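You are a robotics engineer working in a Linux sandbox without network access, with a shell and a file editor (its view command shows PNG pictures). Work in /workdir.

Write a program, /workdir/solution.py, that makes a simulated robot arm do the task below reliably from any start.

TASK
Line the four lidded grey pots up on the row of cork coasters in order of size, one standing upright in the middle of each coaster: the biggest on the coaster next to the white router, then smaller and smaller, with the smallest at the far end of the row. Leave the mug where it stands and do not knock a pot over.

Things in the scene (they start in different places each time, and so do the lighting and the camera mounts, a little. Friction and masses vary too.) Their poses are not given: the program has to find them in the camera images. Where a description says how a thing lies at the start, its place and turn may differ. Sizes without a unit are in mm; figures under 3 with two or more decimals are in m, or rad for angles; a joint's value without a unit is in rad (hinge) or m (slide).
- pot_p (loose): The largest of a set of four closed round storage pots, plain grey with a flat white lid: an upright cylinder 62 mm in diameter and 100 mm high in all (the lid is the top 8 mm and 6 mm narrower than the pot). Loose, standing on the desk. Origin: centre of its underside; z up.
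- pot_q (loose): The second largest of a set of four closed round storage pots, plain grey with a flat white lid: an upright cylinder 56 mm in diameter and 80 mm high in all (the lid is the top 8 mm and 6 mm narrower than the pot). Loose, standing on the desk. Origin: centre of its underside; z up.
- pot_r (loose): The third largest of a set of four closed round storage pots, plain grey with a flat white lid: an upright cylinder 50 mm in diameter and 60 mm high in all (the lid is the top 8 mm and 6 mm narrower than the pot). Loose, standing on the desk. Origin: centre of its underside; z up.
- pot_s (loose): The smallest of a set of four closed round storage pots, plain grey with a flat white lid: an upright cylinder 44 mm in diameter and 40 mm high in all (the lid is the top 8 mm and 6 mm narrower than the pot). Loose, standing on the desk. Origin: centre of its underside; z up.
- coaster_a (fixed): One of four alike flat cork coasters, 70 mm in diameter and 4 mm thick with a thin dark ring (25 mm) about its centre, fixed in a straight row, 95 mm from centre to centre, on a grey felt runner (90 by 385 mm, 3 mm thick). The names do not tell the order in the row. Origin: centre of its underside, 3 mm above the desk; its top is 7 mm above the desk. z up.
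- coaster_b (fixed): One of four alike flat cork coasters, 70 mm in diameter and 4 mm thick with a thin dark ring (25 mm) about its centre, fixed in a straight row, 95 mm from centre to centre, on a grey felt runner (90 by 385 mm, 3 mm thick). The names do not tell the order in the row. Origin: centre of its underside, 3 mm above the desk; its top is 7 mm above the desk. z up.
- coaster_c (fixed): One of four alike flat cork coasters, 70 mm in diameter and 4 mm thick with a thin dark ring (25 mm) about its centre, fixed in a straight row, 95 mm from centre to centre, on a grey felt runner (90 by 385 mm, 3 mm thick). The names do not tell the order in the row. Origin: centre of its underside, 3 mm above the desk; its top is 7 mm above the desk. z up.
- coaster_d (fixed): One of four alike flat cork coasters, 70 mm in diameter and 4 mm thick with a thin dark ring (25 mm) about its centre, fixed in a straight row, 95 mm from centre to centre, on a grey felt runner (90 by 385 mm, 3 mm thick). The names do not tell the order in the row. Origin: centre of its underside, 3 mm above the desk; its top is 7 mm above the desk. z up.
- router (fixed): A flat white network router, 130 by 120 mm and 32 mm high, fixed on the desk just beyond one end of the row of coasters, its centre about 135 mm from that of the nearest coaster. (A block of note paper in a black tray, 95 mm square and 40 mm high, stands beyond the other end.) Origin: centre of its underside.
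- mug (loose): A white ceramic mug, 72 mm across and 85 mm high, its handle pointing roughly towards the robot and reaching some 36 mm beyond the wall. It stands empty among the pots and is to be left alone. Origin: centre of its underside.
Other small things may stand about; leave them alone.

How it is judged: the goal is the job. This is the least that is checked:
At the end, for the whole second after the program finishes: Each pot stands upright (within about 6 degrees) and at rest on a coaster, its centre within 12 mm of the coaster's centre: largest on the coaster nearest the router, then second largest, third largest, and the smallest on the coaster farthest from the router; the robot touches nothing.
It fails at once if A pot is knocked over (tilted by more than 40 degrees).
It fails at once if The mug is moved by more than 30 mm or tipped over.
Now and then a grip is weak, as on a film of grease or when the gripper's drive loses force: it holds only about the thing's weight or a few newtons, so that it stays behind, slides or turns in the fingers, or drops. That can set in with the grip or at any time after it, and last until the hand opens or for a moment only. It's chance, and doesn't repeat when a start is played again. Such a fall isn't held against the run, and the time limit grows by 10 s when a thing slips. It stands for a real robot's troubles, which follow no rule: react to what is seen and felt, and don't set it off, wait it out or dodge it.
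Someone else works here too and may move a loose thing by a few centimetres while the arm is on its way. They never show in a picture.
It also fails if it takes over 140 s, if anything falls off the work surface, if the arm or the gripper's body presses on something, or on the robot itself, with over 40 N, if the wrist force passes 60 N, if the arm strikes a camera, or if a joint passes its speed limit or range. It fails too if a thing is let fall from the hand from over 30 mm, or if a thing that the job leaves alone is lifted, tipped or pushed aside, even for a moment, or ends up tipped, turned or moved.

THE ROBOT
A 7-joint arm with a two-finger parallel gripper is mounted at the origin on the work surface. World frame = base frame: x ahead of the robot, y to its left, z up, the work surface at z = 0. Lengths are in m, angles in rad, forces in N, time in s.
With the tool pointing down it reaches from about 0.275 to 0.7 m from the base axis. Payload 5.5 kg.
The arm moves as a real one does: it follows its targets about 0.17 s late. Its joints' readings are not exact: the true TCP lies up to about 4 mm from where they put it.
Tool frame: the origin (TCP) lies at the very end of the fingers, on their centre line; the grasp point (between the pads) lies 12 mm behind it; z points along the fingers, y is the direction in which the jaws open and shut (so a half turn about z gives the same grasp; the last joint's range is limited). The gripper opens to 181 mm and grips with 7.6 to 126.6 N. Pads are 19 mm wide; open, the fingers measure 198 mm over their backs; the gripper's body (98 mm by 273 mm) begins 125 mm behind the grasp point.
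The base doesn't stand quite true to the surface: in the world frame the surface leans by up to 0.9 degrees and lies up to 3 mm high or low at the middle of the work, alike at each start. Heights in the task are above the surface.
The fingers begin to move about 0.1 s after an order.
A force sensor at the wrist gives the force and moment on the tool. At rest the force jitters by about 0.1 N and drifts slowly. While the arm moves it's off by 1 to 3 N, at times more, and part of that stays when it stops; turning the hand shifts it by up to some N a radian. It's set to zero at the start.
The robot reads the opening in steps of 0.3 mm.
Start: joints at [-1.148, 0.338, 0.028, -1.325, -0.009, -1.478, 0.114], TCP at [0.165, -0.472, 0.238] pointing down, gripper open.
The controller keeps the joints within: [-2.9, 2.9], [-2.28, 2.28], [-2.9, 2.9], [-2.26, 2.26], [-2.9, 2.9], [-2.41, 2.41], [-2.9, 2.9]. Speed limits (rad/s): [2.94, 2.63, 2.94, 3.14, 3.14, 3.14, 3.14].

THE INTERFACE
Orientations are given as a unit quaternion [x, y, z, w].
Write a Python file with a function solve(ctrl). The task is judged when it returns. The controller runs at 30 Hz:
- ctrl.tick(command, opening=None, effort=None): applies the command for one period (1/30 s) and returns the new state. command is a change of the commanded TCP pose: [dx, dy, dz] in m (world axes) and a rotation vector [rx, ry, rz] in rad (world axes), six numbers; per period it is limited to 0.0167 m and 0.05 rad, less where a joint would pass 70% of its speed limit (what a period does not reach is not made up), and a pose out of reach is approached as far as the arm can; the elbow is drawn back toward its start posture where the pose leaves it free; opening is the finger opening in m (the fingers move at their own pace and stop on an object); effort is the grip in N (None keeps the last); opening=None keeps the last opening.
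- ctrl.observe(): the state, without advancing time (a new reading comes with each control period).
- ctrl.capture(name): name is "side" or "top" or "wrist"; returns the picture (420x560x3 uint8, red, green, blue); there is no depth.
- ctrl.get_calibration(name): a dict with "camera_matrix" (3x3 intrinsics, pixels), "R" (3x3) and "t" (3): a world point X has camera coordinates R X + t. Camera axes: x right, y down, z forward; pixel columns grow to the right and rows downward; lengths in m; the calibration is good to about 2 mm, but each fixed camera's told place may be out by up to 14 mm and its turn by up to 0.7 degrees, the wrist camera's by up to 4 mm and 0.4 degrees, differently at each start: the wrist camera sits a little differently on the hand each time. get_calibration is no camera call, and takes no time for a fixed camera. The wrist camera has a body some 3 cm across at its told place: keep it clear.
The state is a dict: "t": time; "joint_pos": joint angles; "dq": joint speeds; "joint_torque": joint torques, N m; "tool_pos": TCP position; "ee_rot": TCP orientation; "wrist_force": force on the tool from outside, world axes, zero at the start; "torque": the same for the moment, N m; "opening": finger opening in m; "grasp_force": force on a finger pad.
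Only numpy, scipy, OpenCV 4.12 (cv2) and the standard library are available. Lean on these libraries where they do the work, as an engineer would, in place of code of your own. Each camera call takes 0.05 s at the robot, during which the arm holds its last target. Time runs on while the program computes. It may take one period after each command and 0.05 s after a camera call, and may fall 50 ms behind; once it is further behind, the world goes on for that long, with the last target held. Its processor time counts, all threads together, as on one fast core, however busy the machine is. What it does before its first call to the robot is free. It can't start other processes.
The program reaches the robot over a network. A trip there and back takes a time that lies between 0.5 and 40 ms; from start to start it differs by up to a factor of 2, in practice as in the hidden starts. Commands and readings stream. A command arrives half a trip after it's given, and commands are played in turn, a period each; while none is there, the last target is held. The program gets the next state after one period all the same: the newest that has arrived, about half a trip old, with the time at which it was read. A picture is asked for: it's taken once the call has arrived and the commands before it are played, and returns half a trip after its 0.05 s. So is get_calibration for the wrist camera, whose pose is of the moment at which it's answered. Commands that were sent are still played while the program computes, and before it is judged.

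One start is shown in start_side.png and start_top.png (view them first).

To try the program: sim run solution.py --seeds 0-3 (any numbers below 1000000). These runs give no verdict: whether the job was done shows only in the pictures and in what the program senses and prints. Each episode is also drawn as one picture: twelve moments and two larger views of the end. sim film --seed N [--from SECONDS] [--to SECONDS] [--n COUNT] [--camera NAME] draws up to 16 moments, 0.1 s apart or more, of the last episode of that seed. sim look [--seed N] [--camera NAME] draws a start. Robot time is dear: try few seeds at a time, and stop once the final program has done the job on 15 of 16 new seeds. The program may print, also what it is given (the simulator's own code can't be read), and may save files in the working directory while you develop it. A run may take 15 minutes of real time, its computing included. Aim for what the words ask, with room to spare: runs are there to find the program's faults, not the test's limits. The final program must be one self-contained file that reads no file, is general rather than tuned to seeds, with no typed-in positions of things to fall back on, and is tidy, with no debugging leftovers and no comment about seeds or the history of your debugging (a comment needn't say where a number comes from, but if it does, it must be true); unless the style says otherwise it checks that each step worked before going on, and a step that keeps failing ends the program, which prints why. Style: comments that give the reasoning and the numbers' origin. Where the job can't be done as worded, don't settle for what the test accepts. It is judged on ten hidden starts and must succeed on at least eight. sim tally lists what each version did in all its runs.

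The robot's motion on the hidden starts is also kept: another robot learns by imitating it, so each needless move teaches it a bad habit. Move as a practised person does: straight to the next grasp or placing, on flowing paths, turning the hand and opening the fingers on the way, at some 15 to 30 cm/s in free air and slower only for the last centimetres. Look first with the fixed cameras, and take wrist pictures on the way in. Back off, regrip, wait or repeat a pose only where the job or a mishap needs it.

View /workdir/start_side.png

View /workdir/start_top.png

```bash
cd /workdir; ls -la; sim --help; sim run --help; sim look --help; sim film --help; nproc; python3 -c "import cv2,scipy,numpy;print(cv2.__version__,scipy.__version__,numpy.__version__)"
```

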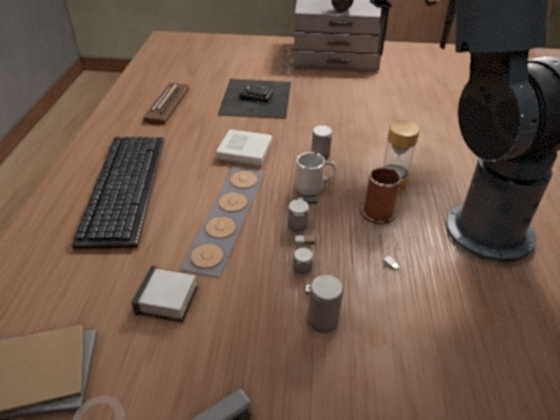

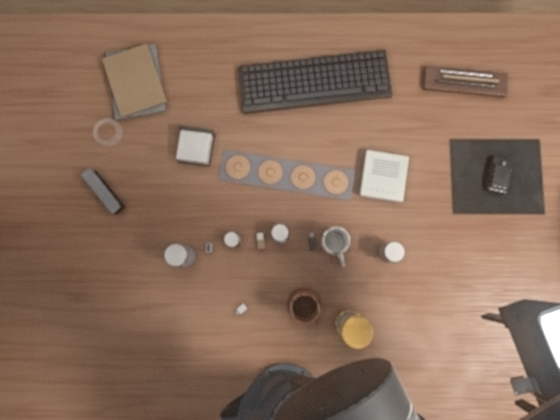

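```text
total 584
drwxr-xr-x  3 agent agent   4096 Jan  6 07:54 .
drwxr-xr-x 23 root  root    4096 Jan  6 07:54 ..
drwxr-xr-x  2 agent agent   4096 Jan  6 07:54 pics
-rw-r--r--  1 agent agent 303949 Jan  1  1970 start_side.png
-rw-r--r--  1 agent agent 275811 Jan  1  1970 start_top.png
usage: sim [-h] {run,look,film,tally} ...

positional arguments:
  {run,look,film,tally}

options:
  -h, --help            show this help message and exit
usage: sim run [-h] [--seeds SEEDS] [--film] program

positional arguments:
  program

options:
  -h, --help     show this help message and exit
  --seeds SEEDS
  --film
usage: sim look [-h] [--seed SEED] [--camera CAMERA]

options:
  -h, --help       show this help message and exit
  --seed SEED
  --camera CAMERA
usage: sim film [-h] [--seed SEED] [--from START] [--to STOP] [--n N]
                [--camera CAMERA]

options:
  -h, --help       show this help message and exit
  --seed SEED
  --from START
  --to STOP
  --n N
  --camera CAMERA
4
4.12.0 1.16.1 2.3.5
```

```bash
cd /workdir; for s in 1 2 3 4 5 6; do sim look --seed $s; done; sim look --seed 1 --camera wrist; ls -la pics; sim tally
```

```text
picture: /workdir/pics/look_1.png
picture: /workdir/pics/look_2.png
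picture: /workdir/pics/look_3.png
picture: /workdir/pics/look_4.png
picture: /workdir/pics/look_5.png
picture: /workdir/pics/look_6.png
picture: /workdir/pics/look_7.png
total 2056
drwxr-xr-x 2 agent agent   4096 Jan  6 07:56 .
drwxr-xr-x 3 agent agent   4096 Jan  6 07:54 ..
-rw-r--r-- 1 agent agent 296219 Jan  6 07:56 look_1.png
-rw-r--r-- 1 agent agent 302496 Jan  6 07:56 look_2.png
-rw-r--r-- 1 agent agent 301850 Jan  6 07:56 look_3.png
-rw-r--r-- 1 agent agent 295686 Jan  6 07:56 look_4.png
-rw-r--r-- 1 agent agent 300302 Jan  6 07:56 look_5.png
-rw-r--r-- 1 agent agent 311462 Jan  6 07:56 look_6.png
-rw-r--r-- 1 agent agent 271981 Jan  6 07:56 look_7.png
no runs yet
```

```bash
cd /workdir; for s in 1 2 3 4 5 6; do sim look --seed $s --camera top; done; python3 -c "
import cv2,numpy as np
im=[cv2.imread(f'pics/look_{i}.png') for i in range(1,14)]
print([i.shape for i in im])
cv2.imwrite('m1.png',np.vstack([np.hstack(im[0:3]),np.hstack(im[3:6])]))
cv2.imwrite('m2.png',np.vstack([np.hstack(im[7:10]),np.hstack(im[10:13])]))
"
```

View /workdir/m1.png

View /workdir/m2.png

View /workdir/pics/look_7.png

```text
picture: /workdir/pics/look_8.png
picture: /workdir/pics/look_9.png
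picture: /workdir/pics/look_10.png
picture: /workdir/pics/look_11.png
picture: /workdir/pics/look_12.png
picture: /workdir/pics/look_13.png
[(420, 560, 3), (420, 560, 3), (420, 560, 3), (420, 560, 3), (420, 560, 3), (420, 560, 3), (420, 560, 3), (420, 560, 3), (420, 560, 3), (420, 560, 3), (420, 560, 3), (420, 560, 3), (420, 560, 3)]
```

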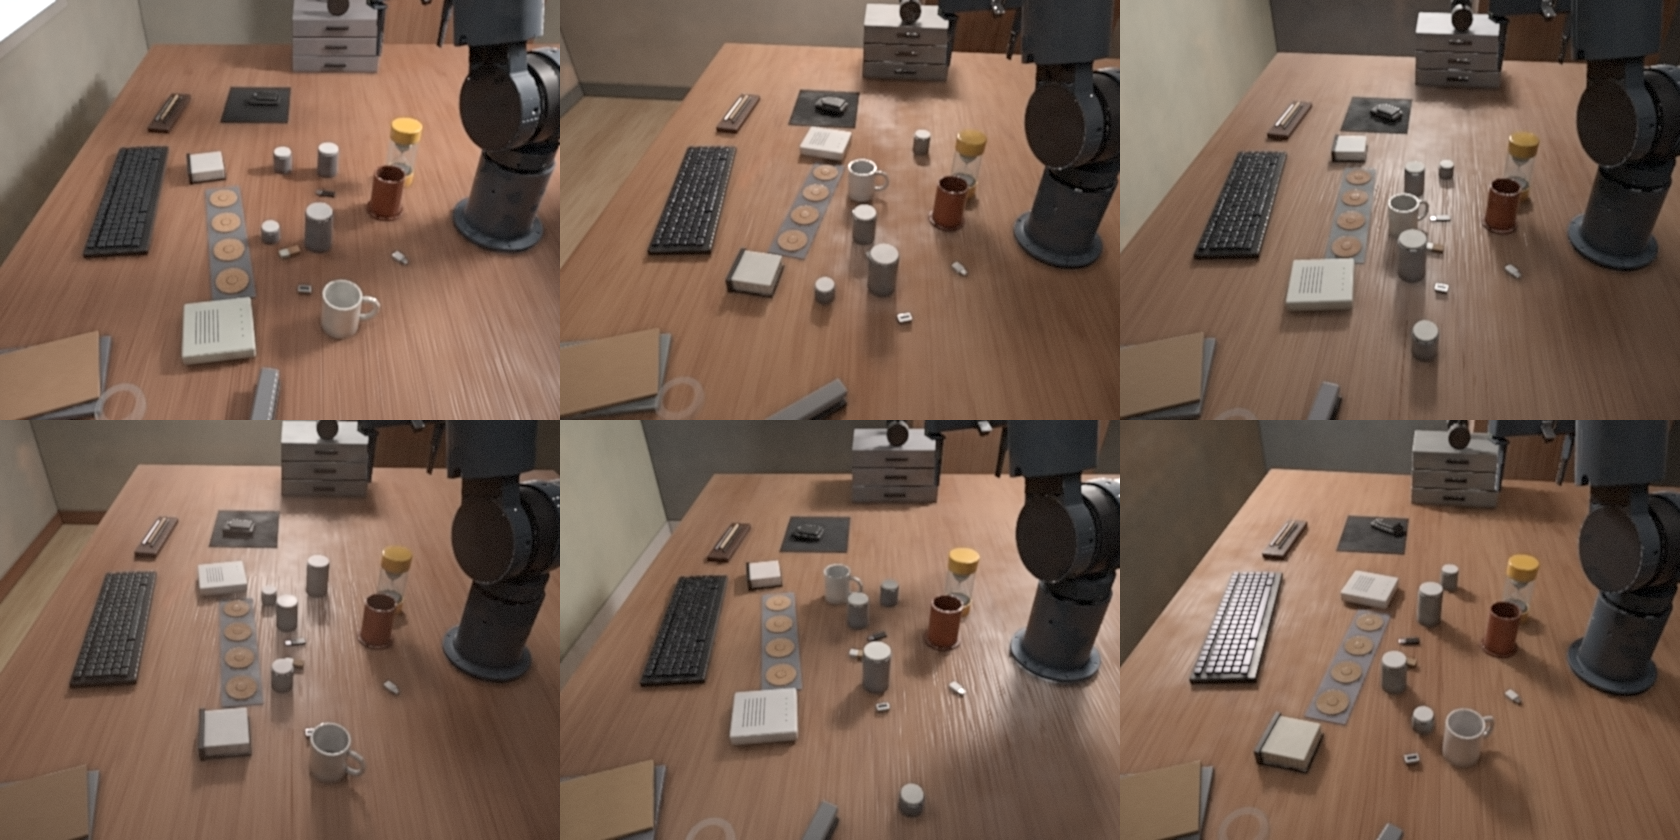

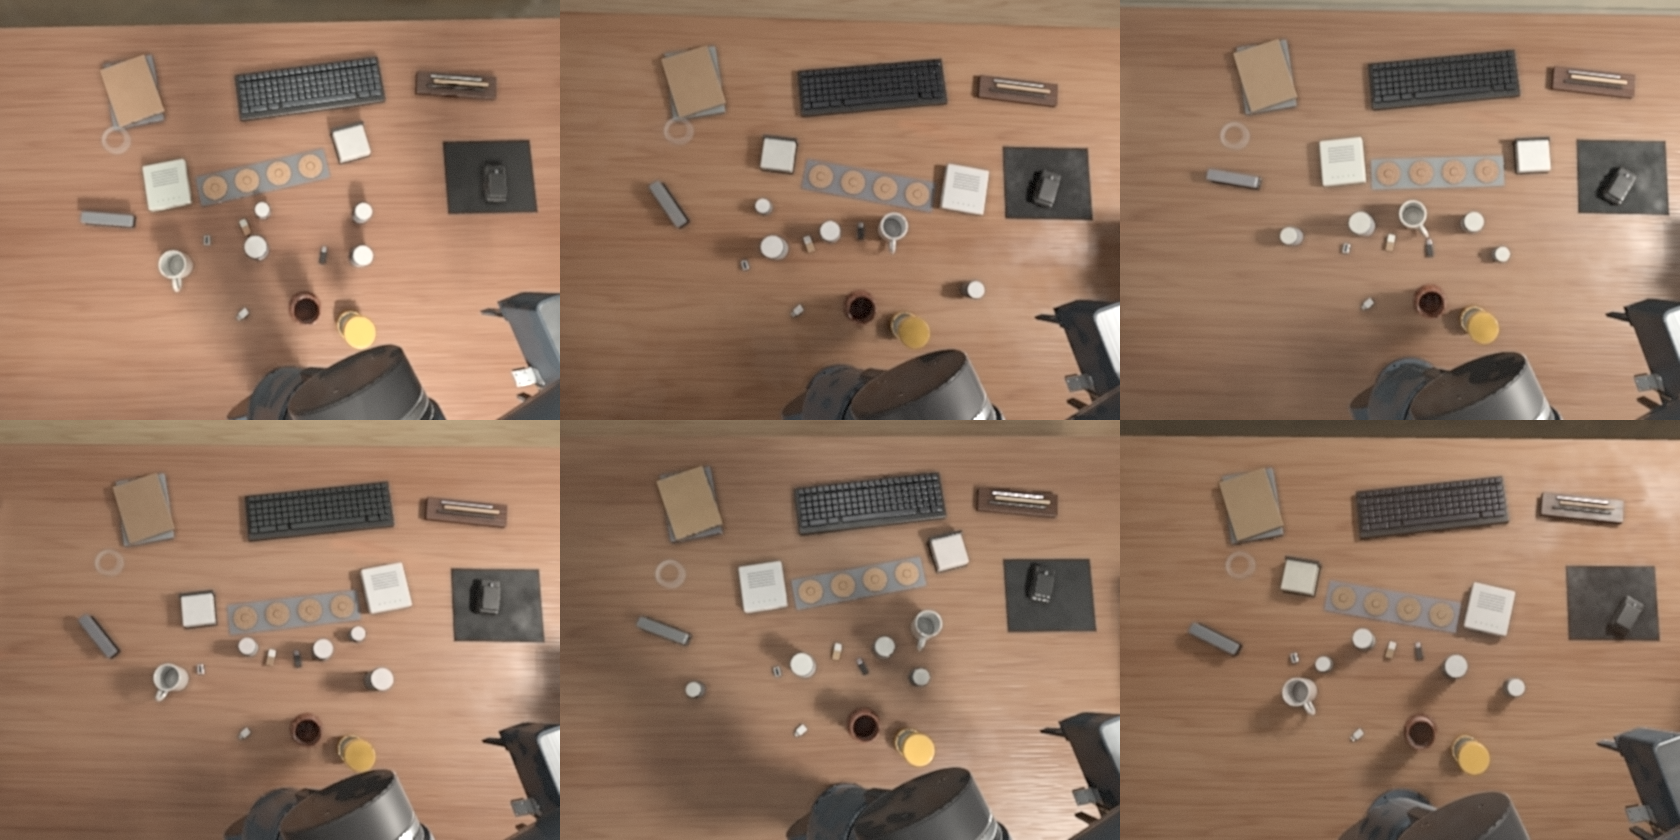

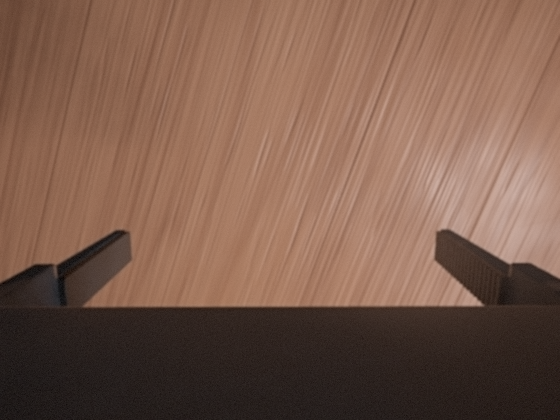

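```bash
cd /workdir; mkdir -p data; cat > probe.py <<'E'
import numpy as np, pickle, time, os
from scipy.spatial.transform import Rotation as Rot
np.set_printoptions(precision=4,suppress=True)
def solve(ctrl):
    s=ctrl.observe(); print(s)
    D={}
    for n in ['top','side','wrist']:
        D[n]=(ctrl.capture(n),ctrl.get_calibration(n)); c=D[n][1]; print(n,c, -np.array(c['R']).T@np.array(c['t']), ctrl.observe()['t'])
    R=Rot.from_quat(s['ee_rot']).as_matrix(); print(R)
    c=D['wrist'][1]; Rc=np.array(c['R']); C=-Rc.T@np.array(c['t'])
    print('cam in tool',R.T@(C-s['tool_pos']),R.T@Rc.T)
    D['s']=s
    pickle.dump(D,open('data/p_%d.pkl'%len(os.listdir('data')),'wb'))
E
sim run probe.py --seeds 1; ls data
```

```text
seed 1: ran (1.46 s)
  peaks (forces smoothed over 0.04 s; joint_speed as a share of its limit): {'wrist_N': 0.04, 'joint_speed': 0.0}
  printed:
    {'t': 0.0, 'joint_pos': array([-1.1482,  0.3387,  0.0281, -1.3255, -0.0092, -1.4785,  0.1141]), 'dq': array([-0.0008, -0.0001,  0.0007,  0.0011,  0.0006,  0.0002,  0.0004]), 'joint_torque': array([  0.2092, -56.4339,  -3.5021,  25.5654,  -1.7338,  -0.1214,
             0.005 ]), 'tool_pos': array([ 0.1647, -0.4718,  0.238 ]), 'ee_rot': array([ 0.8153, -0.579 , -0.0004, -0.0003]), 'wrist_force': array([0., 0., 0.]), 'torque': array([ 0.005 , -0.0115,  0.0034]), 'grasp_force': 0.0, 'opening': 0.18080000000000002}
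    top {'camera_matrix': array([[416.543 ,   0.    , 288.3399],
           [  0.    , 416.543 , 214.117 ],
           [  0.    ,   0.    ,   1.    ]]), 'R': array([[-0.0197, -0.9998,  0.0033],
           [-0.9877,  0.0189, -0.1552],
           [ 0.1551, -0.0063, -0.9879]]), 't': array([0.0191, 0.5021, 1.1166])} [0.3231 0.0166 1.1809] 0.05
    side {'camera_matrix': array([[484.6159,   0.    , 279.4989],
           [  0.    , 484.6159, 207.7004],
           [  0.    ,   0.    ,   1.    ]]), 'R': array([[-0.9986, -0.0498, -0.0194],
           [-0.0159,  0.6233, -0.7818],
           [ 0.051 , -0.7804, -0.6232]]), 't': array([0.508 , 0.0347, 1.1437])} [0.4495 0.8962 0.7498] 0.1
    wrist {'camera_matrix': array([[423.8067,   0.    , 282.9264],
           [  0.    , 423.8067, 205.0184],
           [  0.    ,   0.    ,   1.    ]]), 'R': array([[-0.9445, -0.3284, -0.0003],
           [-0.3217,  0.9253,  0.2009],
           [-0.0657,  0.1898, -0.9796]]), 't': array([0.0041, 0.4636, 0.5861])} [ 0.1915 -0.5388  0.4811] 0.1583
    [[ 0.3296 -0.9441 -0.0003]
     [-0.9441 -0.3296  0.001 ]
     [-0.001  -0.0001 -1.    ]]
    cam in tool [ 0.0719 -0.0032 -0.2431] [[-0.0013 -0.9798 -0.1999]
     [ 1.     -0.0012 -0.0005]
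     [ 0.0003 -0.1999  0.9798]]
1 run
p_0.pkl
```

```bash
cd /workdir; rm data/*; cat > probe.py <<'E'
import numpy as np, pickle, os
def solve(ctrl):
    D={'s':ctrl.observe()}
    for n in ['top','side','wrist']:
        D[n]=(ctrl.capture(n),ctrl.get_calibration(n))
    pickle.dump(D,open('data/p_%d.pkl'%len(os.listdir('data')),'wb'))
E
sim run probe.py --seeds 0-11 | grep seed; ls -l --time-style=full-iso data; ls pics
```

```text
seed 0: ran (1.46 s)
seed 1: ran (1.46 s)
seed 2: ran (1.46 s)
seed 3: ran (1.46 s)
seed 4: ran (1.46 s)
seed 5: ran (1.46 s)
seed 6: ran (1.46 s)
seed 7: ran (1.46 s)
seed 8: ran (1.46 s)
seed 9: ran (1.46 s)
seed 10: ran (1.46 s)
seed 11: ran (1.46 s)
total 24864
-rw-r--r-- 1 agent agent 2118581 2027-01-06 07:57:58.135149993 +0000 p_0.pkl
-rw-r--r-- 1 agent agent 2118581 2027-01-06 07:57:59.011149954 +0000 p_1.pkl
-rw-r--r-- 1 agent agent 2118581 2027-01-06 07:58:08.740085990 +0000 p_10.pkl
-rw-r--r-- 1 agent agent 2118581 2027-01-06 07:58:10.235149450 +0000 p_11.pkl
-rw-r--r-- 1 agent agent 2118581 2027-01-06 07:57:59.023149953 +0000 p_2.pkl
-rw-r--r-- 1 agent agent 2118581 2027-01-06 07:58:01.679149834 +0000 p_3.pkl
-rw-r--r-- 1 agent agent 2118581 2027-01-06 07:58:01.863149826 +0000 p_4.pkl
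-rw-r--r-- 1 agent agent 2118581 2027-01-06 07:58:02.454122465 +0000 p_5.pkl
-rw-r--r-- 1 agent agent 2118581 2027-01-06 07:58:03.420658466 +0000 p_6.pkl
-rw-r--r-- 1 agent agent 2118581 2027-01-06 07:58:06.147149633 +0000 p_7.pkl
-rw-r--r-- 1 agent agent 2118581 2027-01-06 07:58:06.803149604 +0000 p_8.pkl
-rw-r--r-- 1 agent agent 2118581 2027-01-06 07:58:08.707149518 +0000 p_9.pkl
look_1.png
look_10.png
look_11.png
look_12.png
look_13.png
look_2.png
look_3.png
look_4.png
look_5.png
look_6.png
look_7.png
look_8.png
look_9.png
```

```bash
cd /workdir; cat > v.py <<'E'
import cv2,numpy as np,pickle
Ds=[pickle.load(open(f'data/p_{i}.pkl','rb')) for i in range(12)]
t=[cv2.resize(D['top'][0][110:370,100:460,::-1],None,fx=1.5,fy=1.5,interpolation=cv2.INTER_CUBIC) for D in Ds]
cv2.imwrite('m1.png',np.vstack([np.hstack(t[i:i+3]) for i in (0,3,6,9)]))
def ch(im):
    f=cv2.GaussianBlur(im.astype(np.float32),(0,0),0.7)+4
    return np.log(f[...,0]/f[...,2])
t=[cv2.resize(np.clip(ch(D['top'][0])[110:370,100:460]*300+30,0,255).astype(np.uint8),None,fx=1.5,fy=1.5,interpolation=cv2.INTER_CUBIC) for D in Ds]
cv2.imwrite('m2.png',np.vstack([np.hstack(t[i:i+3]) for i in (0,3,6,9)]))
for D in Ds:
    s=D['s']
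    from scipy.spatial.transform import Rotation as Rot
    R=Rot.from_quat(s['ee_rot']).as_matrix()
    c=D['wrist'][1]; Rc=c['R']; C=-Rc.T@c['t']
    print(np.round(R.T@(C-s['tool_pos']),4),np.round((R.T@Rc.T)[:,2],4),np.round(c['camera_matrix'][[0,0,1],[0,2,2]]),np.round(-D['top'][1]['R'].T@D['top'][1]['t'],3),np.round(-D['side'][1]['R'].T@D['side'][1]['t'],3))
cv2.imwrite('m3.png',cv2.resize(Ds[0]['side'][0][0:260,280:560,::-1],None,fx=4,fy=4,interpolation=cv2.INTER_CUBIC))
E
python3 v.py
```

View /workdir/m1.png

View /workdir/m2.png

View /workdir/m3.png

```text
[ 0.0719 -0.0032 -0.2431] [-1.999e-01 -5.000e-04  9.798e-01] [424. 283. 205.] [0.323 0.017 1.181] [0.449 0.896 0.75 ]
[ 0.0719 -0.0032 -0.2431] [-1.999e-01 -5.000e-04  9.798e-01] [424. 283. 205.] [0.342 0.03  1.195] [0.448 0.905 0.773]
[ 0.0719 -0.0032 -0.2431] [-1.999e-01 -5.000e-04  9.798e-01] [424. 283. 205.] [0.354 0.014 1.195] [0.429 0.914 0.739]
[ 0.0719 -0.0032 -0.2431] [-1.999e-01 -5.000e-04  9.798e-01] [424. 283. 205.] [0.351 0.003 1.167] [0.45  0.883 0.735]
[ 0.0719 -0.0032 -0.2431] [-1.999e-01 -5.000e-04  9.798e-01] [424. 283. 205.] [0.326 0.002 1.181] [0.465 0.866 0.765]
[ 0.0719 -0.0032 -0.2431] [-1.999e-01 -5.000e-04  9.798e-01] [424. 283. 205.] [0.337 0.026 1.171] [0.428 0.892 0.76 ]
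[ 0.0719 -0.0032 -0.2431] [-1.999e-01 -5.000e-04  9.798e-01] [424. 283. 205.] [0.361 0.002 1.179] [0.447 0.891 0.754]
[ 0.0719 -0.0032 -0.2431] [-1.999e-01 -5.000e-04  9.798e-01] [424. 283. 205.] [0.318 0.003 1.167] [0.429 0.883 0.76 ]
[ 0.0719 -0.0032 -0.2431] [-1.999e-01 -5.000e-04  9.798e-01] [424. 283. 205.] [0.359 0.019 1.184] [0.462 0.88  0.779]
[ 0.0719 -0.0032 -0.2431] [-1.999e-01 -5.000e-04  9.798e-01] [424. 283. 205.] [ 0.365 -0.     1.193] [0.466 0.909 0.779]
[ 0.0719 -0.0032 -0.2431] [-1.999e-01 -5.000e-04  9.798e-01] [424. 283. 205.] [0.343 0.018 1.19 ] [0.461 0.902 0.754]
[ 0.0719 -0.0032 -0.2431] [-1.999e-01 -5.000e-04  9.798e-01] [424. 283. 205.] [0.33  0.006 1.195] [0.459 0.88  0.786]
```

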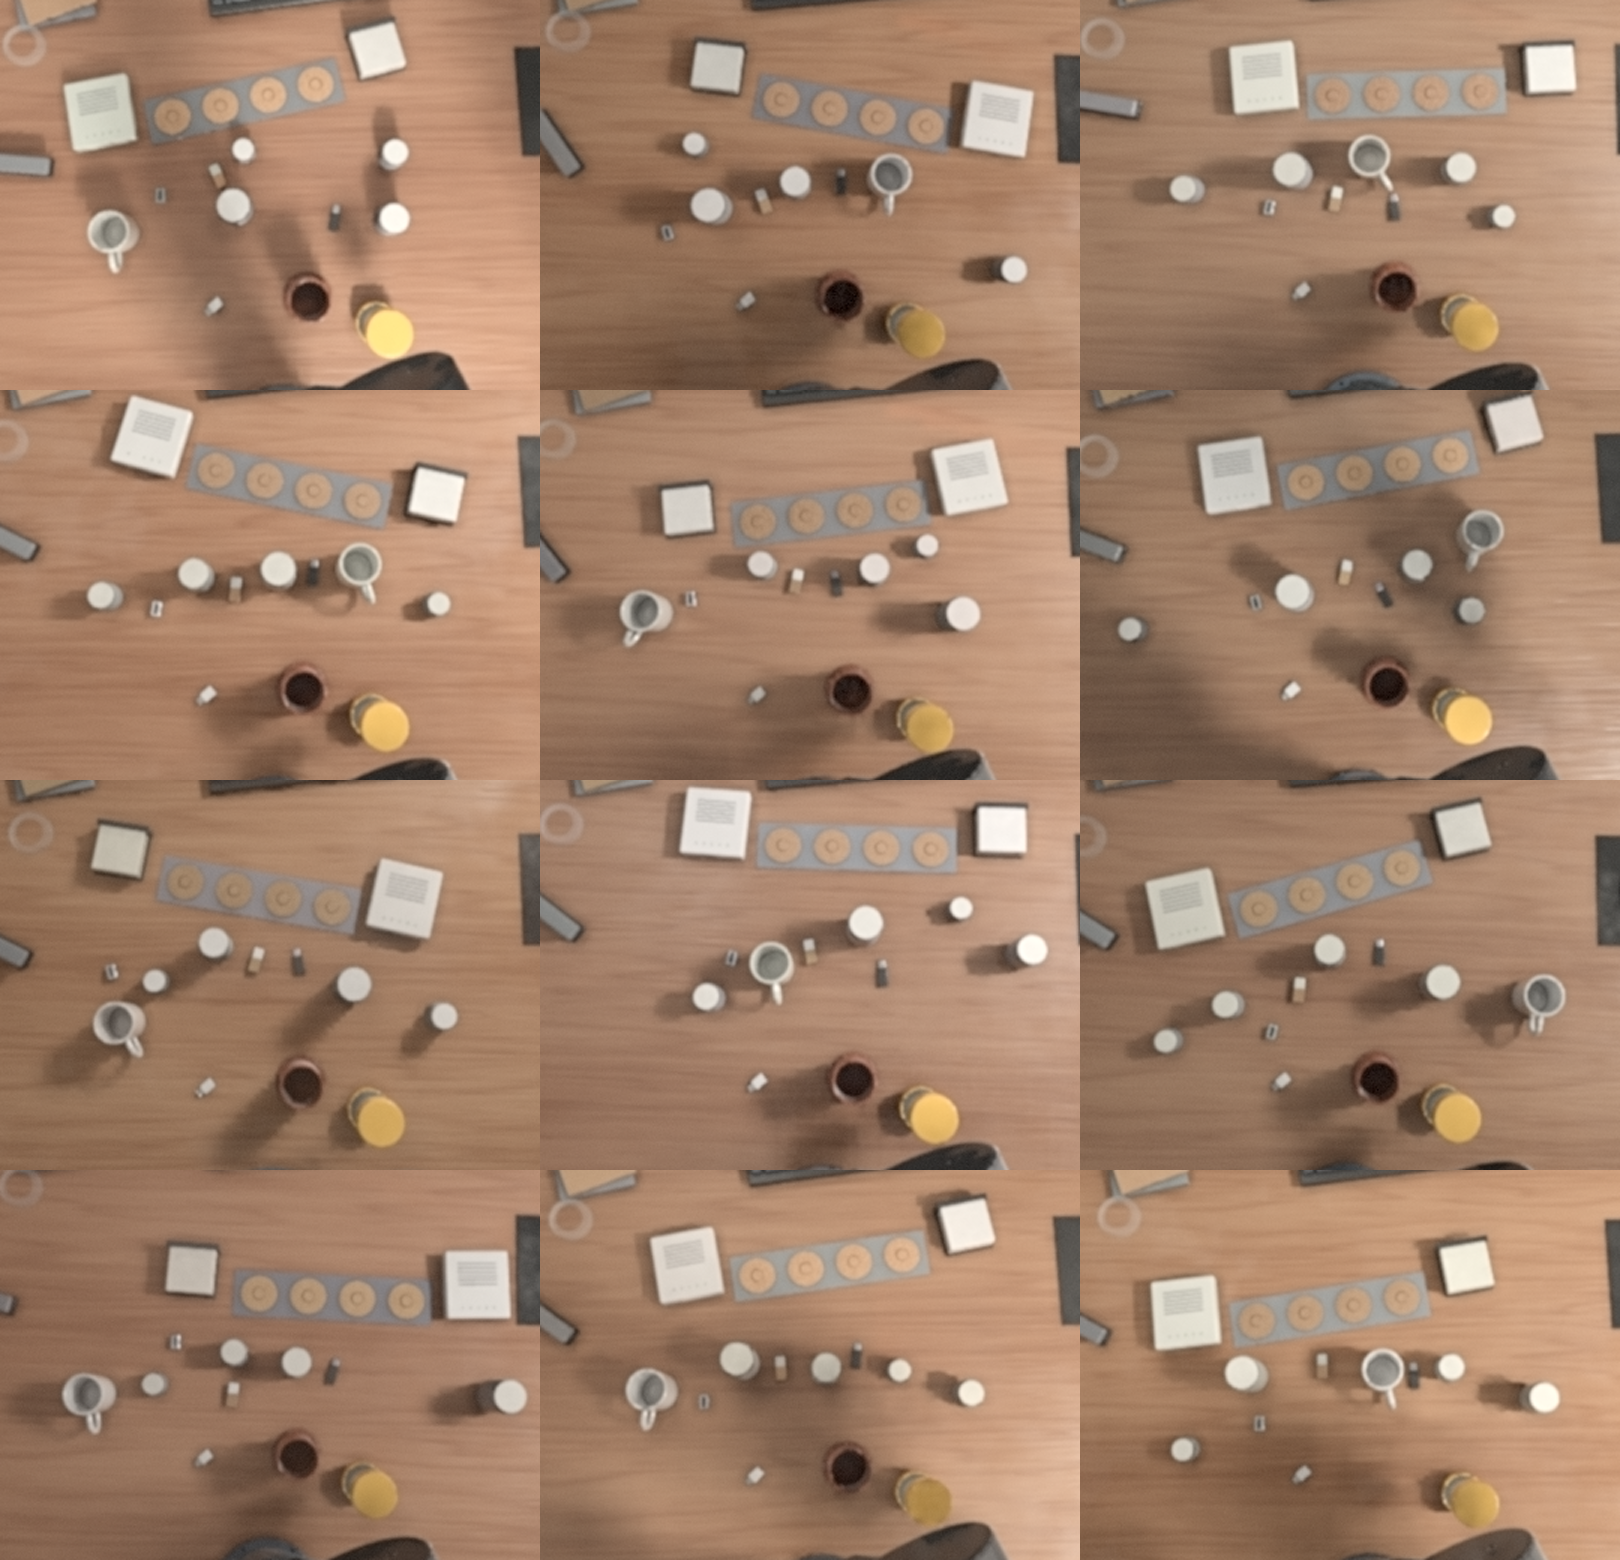

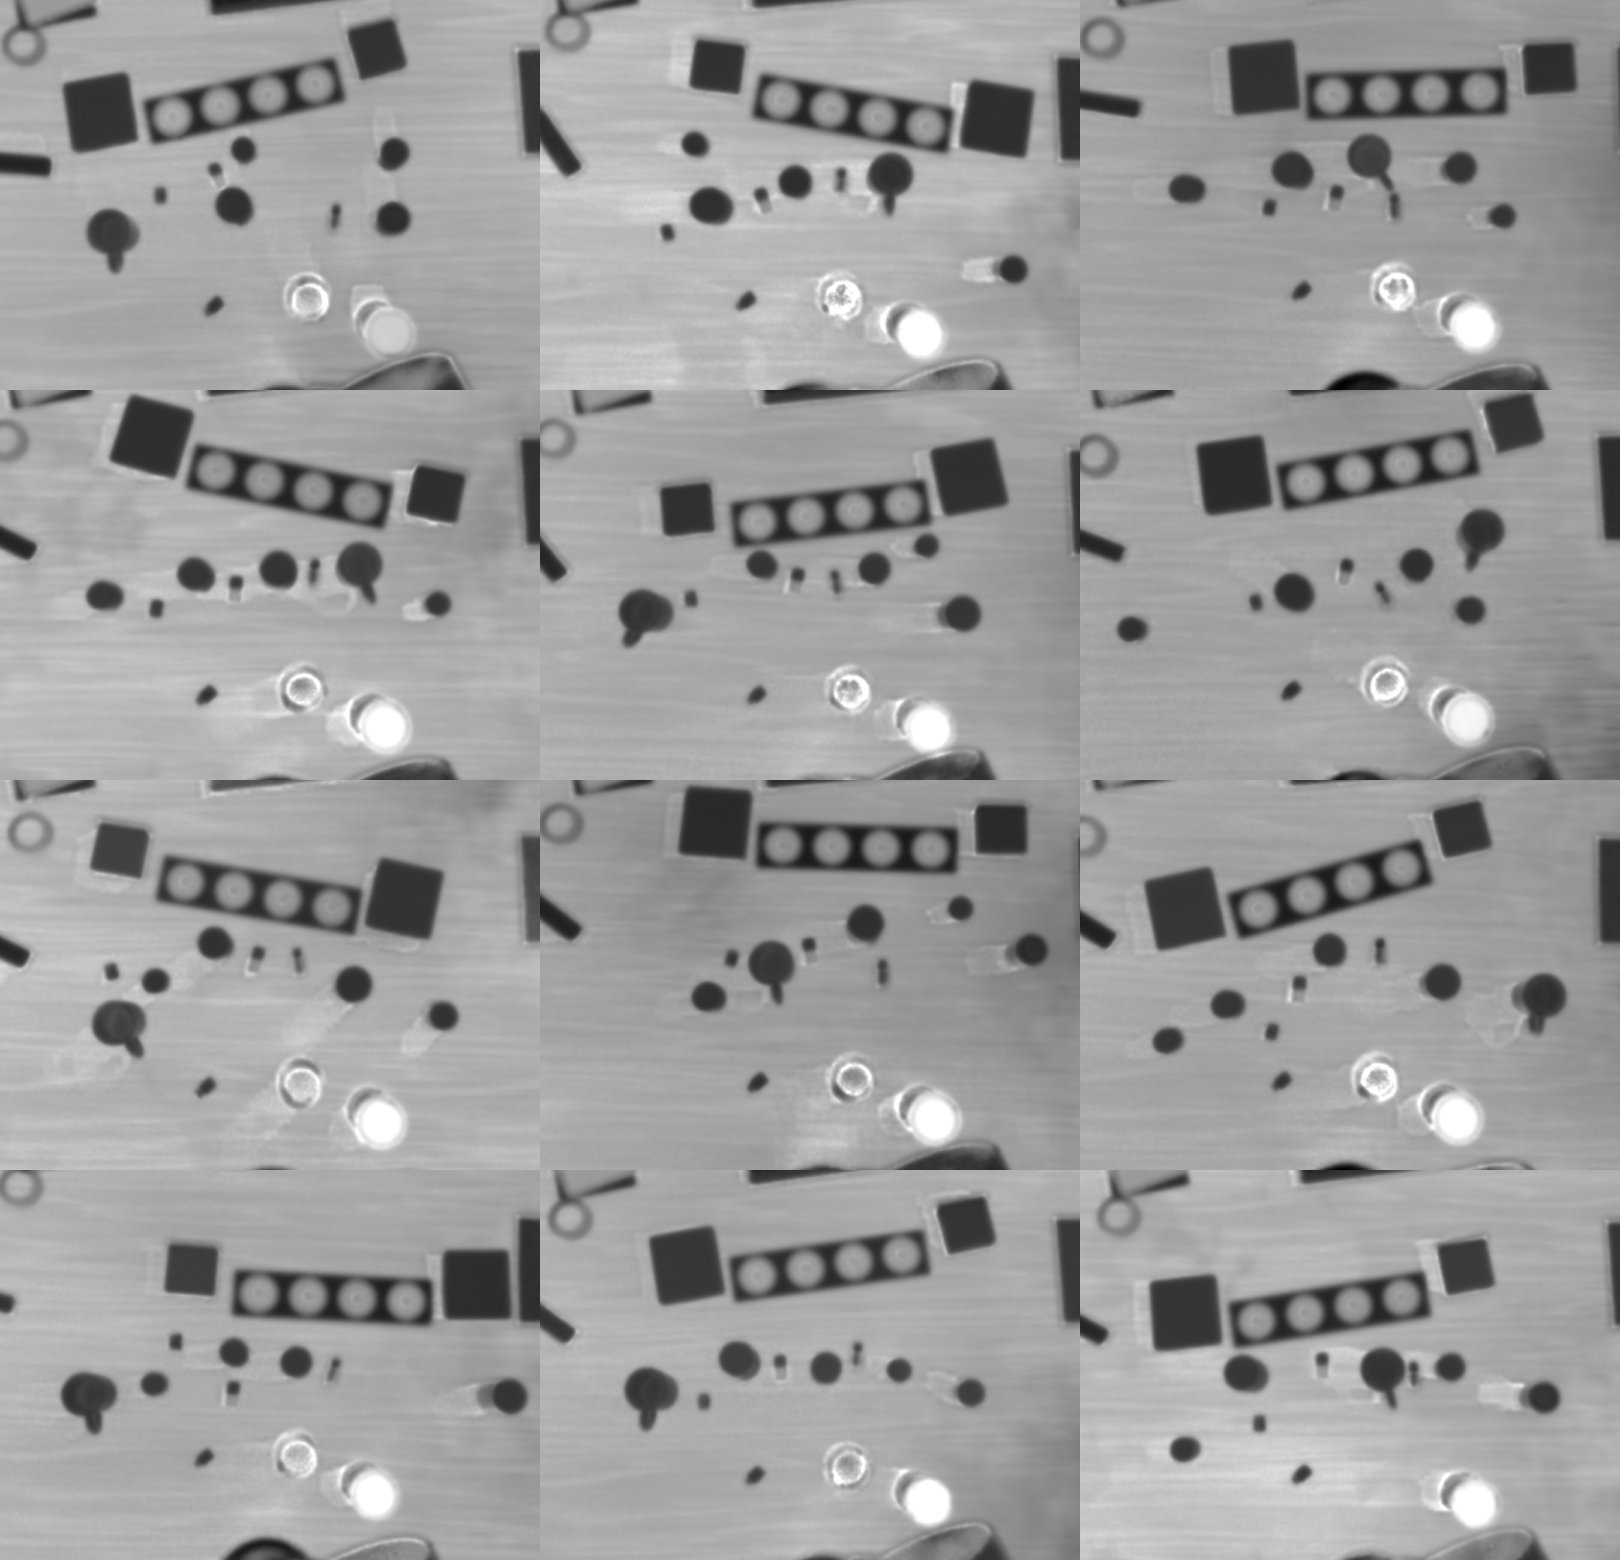

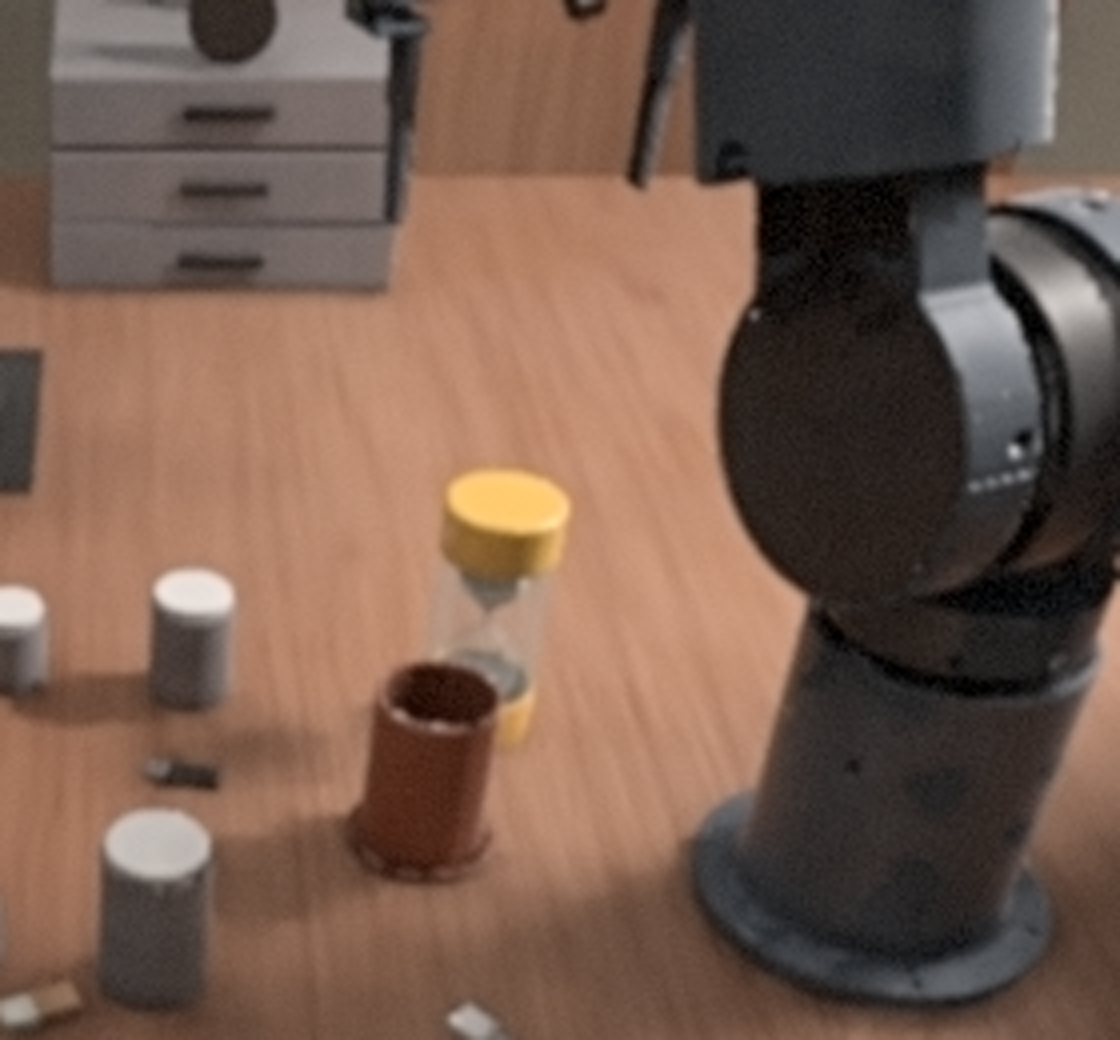

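```bash
cd /workdir; cat > vis.py <<'E'
import itertools
from dataclasses import dataclass

import cv2
import numpy as np
from scipy import ndimage, optimize, spatial
from scipy.spatial.transform import Rotation

cv2.setNumThreads(1)
LID_STEP, LID_HEIGHT = 0.003, 0.008
COASTER_R, COASTER_TOP, PITCH = 0.035, 0.007, 0.095
SIZES=[(0.031,0.1),(0.028,0.08),(0.025,0.06),(0.022,0.04)]

def heading(angle):
    return np.stack([np.cos(angle), np.sin(angle)], -1)

class View:
    def __init__(self, image, K, R, t):
        self.K, self.R, self.t = K, R, t
        self.eye = -R.T @ t
        red, green, blue = cv2.split(cv2.log(cv2.GaussianBlur(image.astype(np.float32), (0, 0), 0.7) + 4))
        self.light, self.warm, self.yellow = blue, red - blue, green - blue
    def homography(self, z):
        return self.K @ np.column_stack([self.R[:, 0], self.R[:, 1], self.R[:, 2] * z + self.t])
    def pixels(self, xy, z):
        xy=np.asarray(xy,float)
        return cv2.perspectiveTransform(xy.reshape(-1, 1, 2), self.homography(z)).reshape(xy.shape)
    def ground(self, uv, z):
        uv=np.asarray(uv,float)
        return cv2.perspectiveTransform(uv.reshape(-1, 1, 2), np.linalg.inv(self.homography(z))).reshape(uv.shape)
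    def sample(self, layer, xy, z):
        uv=self.pixels(xy,z).astype(np.float32)
        return cv2.remap(layer, uv, None, cv2.INTER_LINEAR, borderValue=np.nan)
E
cat > t1.py <<'E'
from vis import *
import pickle
np.set_printoptions(precision=3,suppress=True)
def tri(vs,uvs):
    P=[v.K@np.column_stack([v.R,v.t]) for v in vs]
    X=cv2.triangulatePoints(P[0],P[1],np.array(uvs[0],float),np.array(uvs[1],float)); return (X[:3]/X[3]).ravel()
for i in range(12):
    D=pickle.load(open(f'data/p_{i}.pkl','rb'))
    vs=[View(D[n][0],D[n][1]['camera_matrix'],D[n][1]['R'],D[n][1]['t']) for n in('top','side')]
    uv=[]
    for v in vs:
        m=(v.yellow>0.42)&(v.light>3.8)
        m=ndimage.binary_opening(m,iterations=3)
        l,n=ndimage.label(m); k=np.argmax(np.bincount(l.ravel())[1:])+1
        ys,xs=np.nonzero(l==k)
        uv.append((xs.mean(), ys.min()+8 if v is vs[1] else ys.max()-17))
    print(tri(vs,uv),np.median(vs[0].warm),np.median(vs[0].yellow))
t=[pickle.load(open(f'data/p_{i}.pkl','rb'))['wrist'][0][...,::-1] for i in range(12)]
cv2.imwrite('m1.png',np.vstack([np.hstack([a[190:330] for a in t[i:i+3]]) for i in (0,3,6,9)]))
cv2.imwrite('m2.png',np.vstack([np.hstack([cv2.resize(np.clip(a[215:315,u:u+160]*1.7,0,255).astype(np.uint8),None,fx=5,fy=5,interpolation=cv2.INTER_CUBIC) for u in (0,400)]) for a in t[:3]]))
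E
python3 t1.py
```

View /workdir/m1.png

View /workdir/m2.png

```text
[ 0.211 -0.151  0.171] 0.4727862 0.20900393
[ 0.221 -0.173  0.137] 0.49721527 0.23642159
[ 0.204 -0.177  0.159] 0.42364192 0.20008826
[ 0.21  -0.164  0.156] 0.4739039 0.21633077
[ 0.21  -0.164  0.153] 0.45235348 0.21045494
[ 0.218 -0.166  0.152] 0.43621325 0.20843816
[ 0.204 -0.172  0.161] 0.4819727 0.23617339
[ 0.212 -0.172  0.157] 0.41504717 0.18505597
[ 0.205 -0.17   0.176] 0.44065833 0.20596027
[ 0.209 -0.168  0.148] 0.4704566 0.20926714
[ 0.216 -0.172  0.096] 0.46658397 0.21901274
[ 0.217 -0.181  0.128] 0.48809147 0.23769283
```

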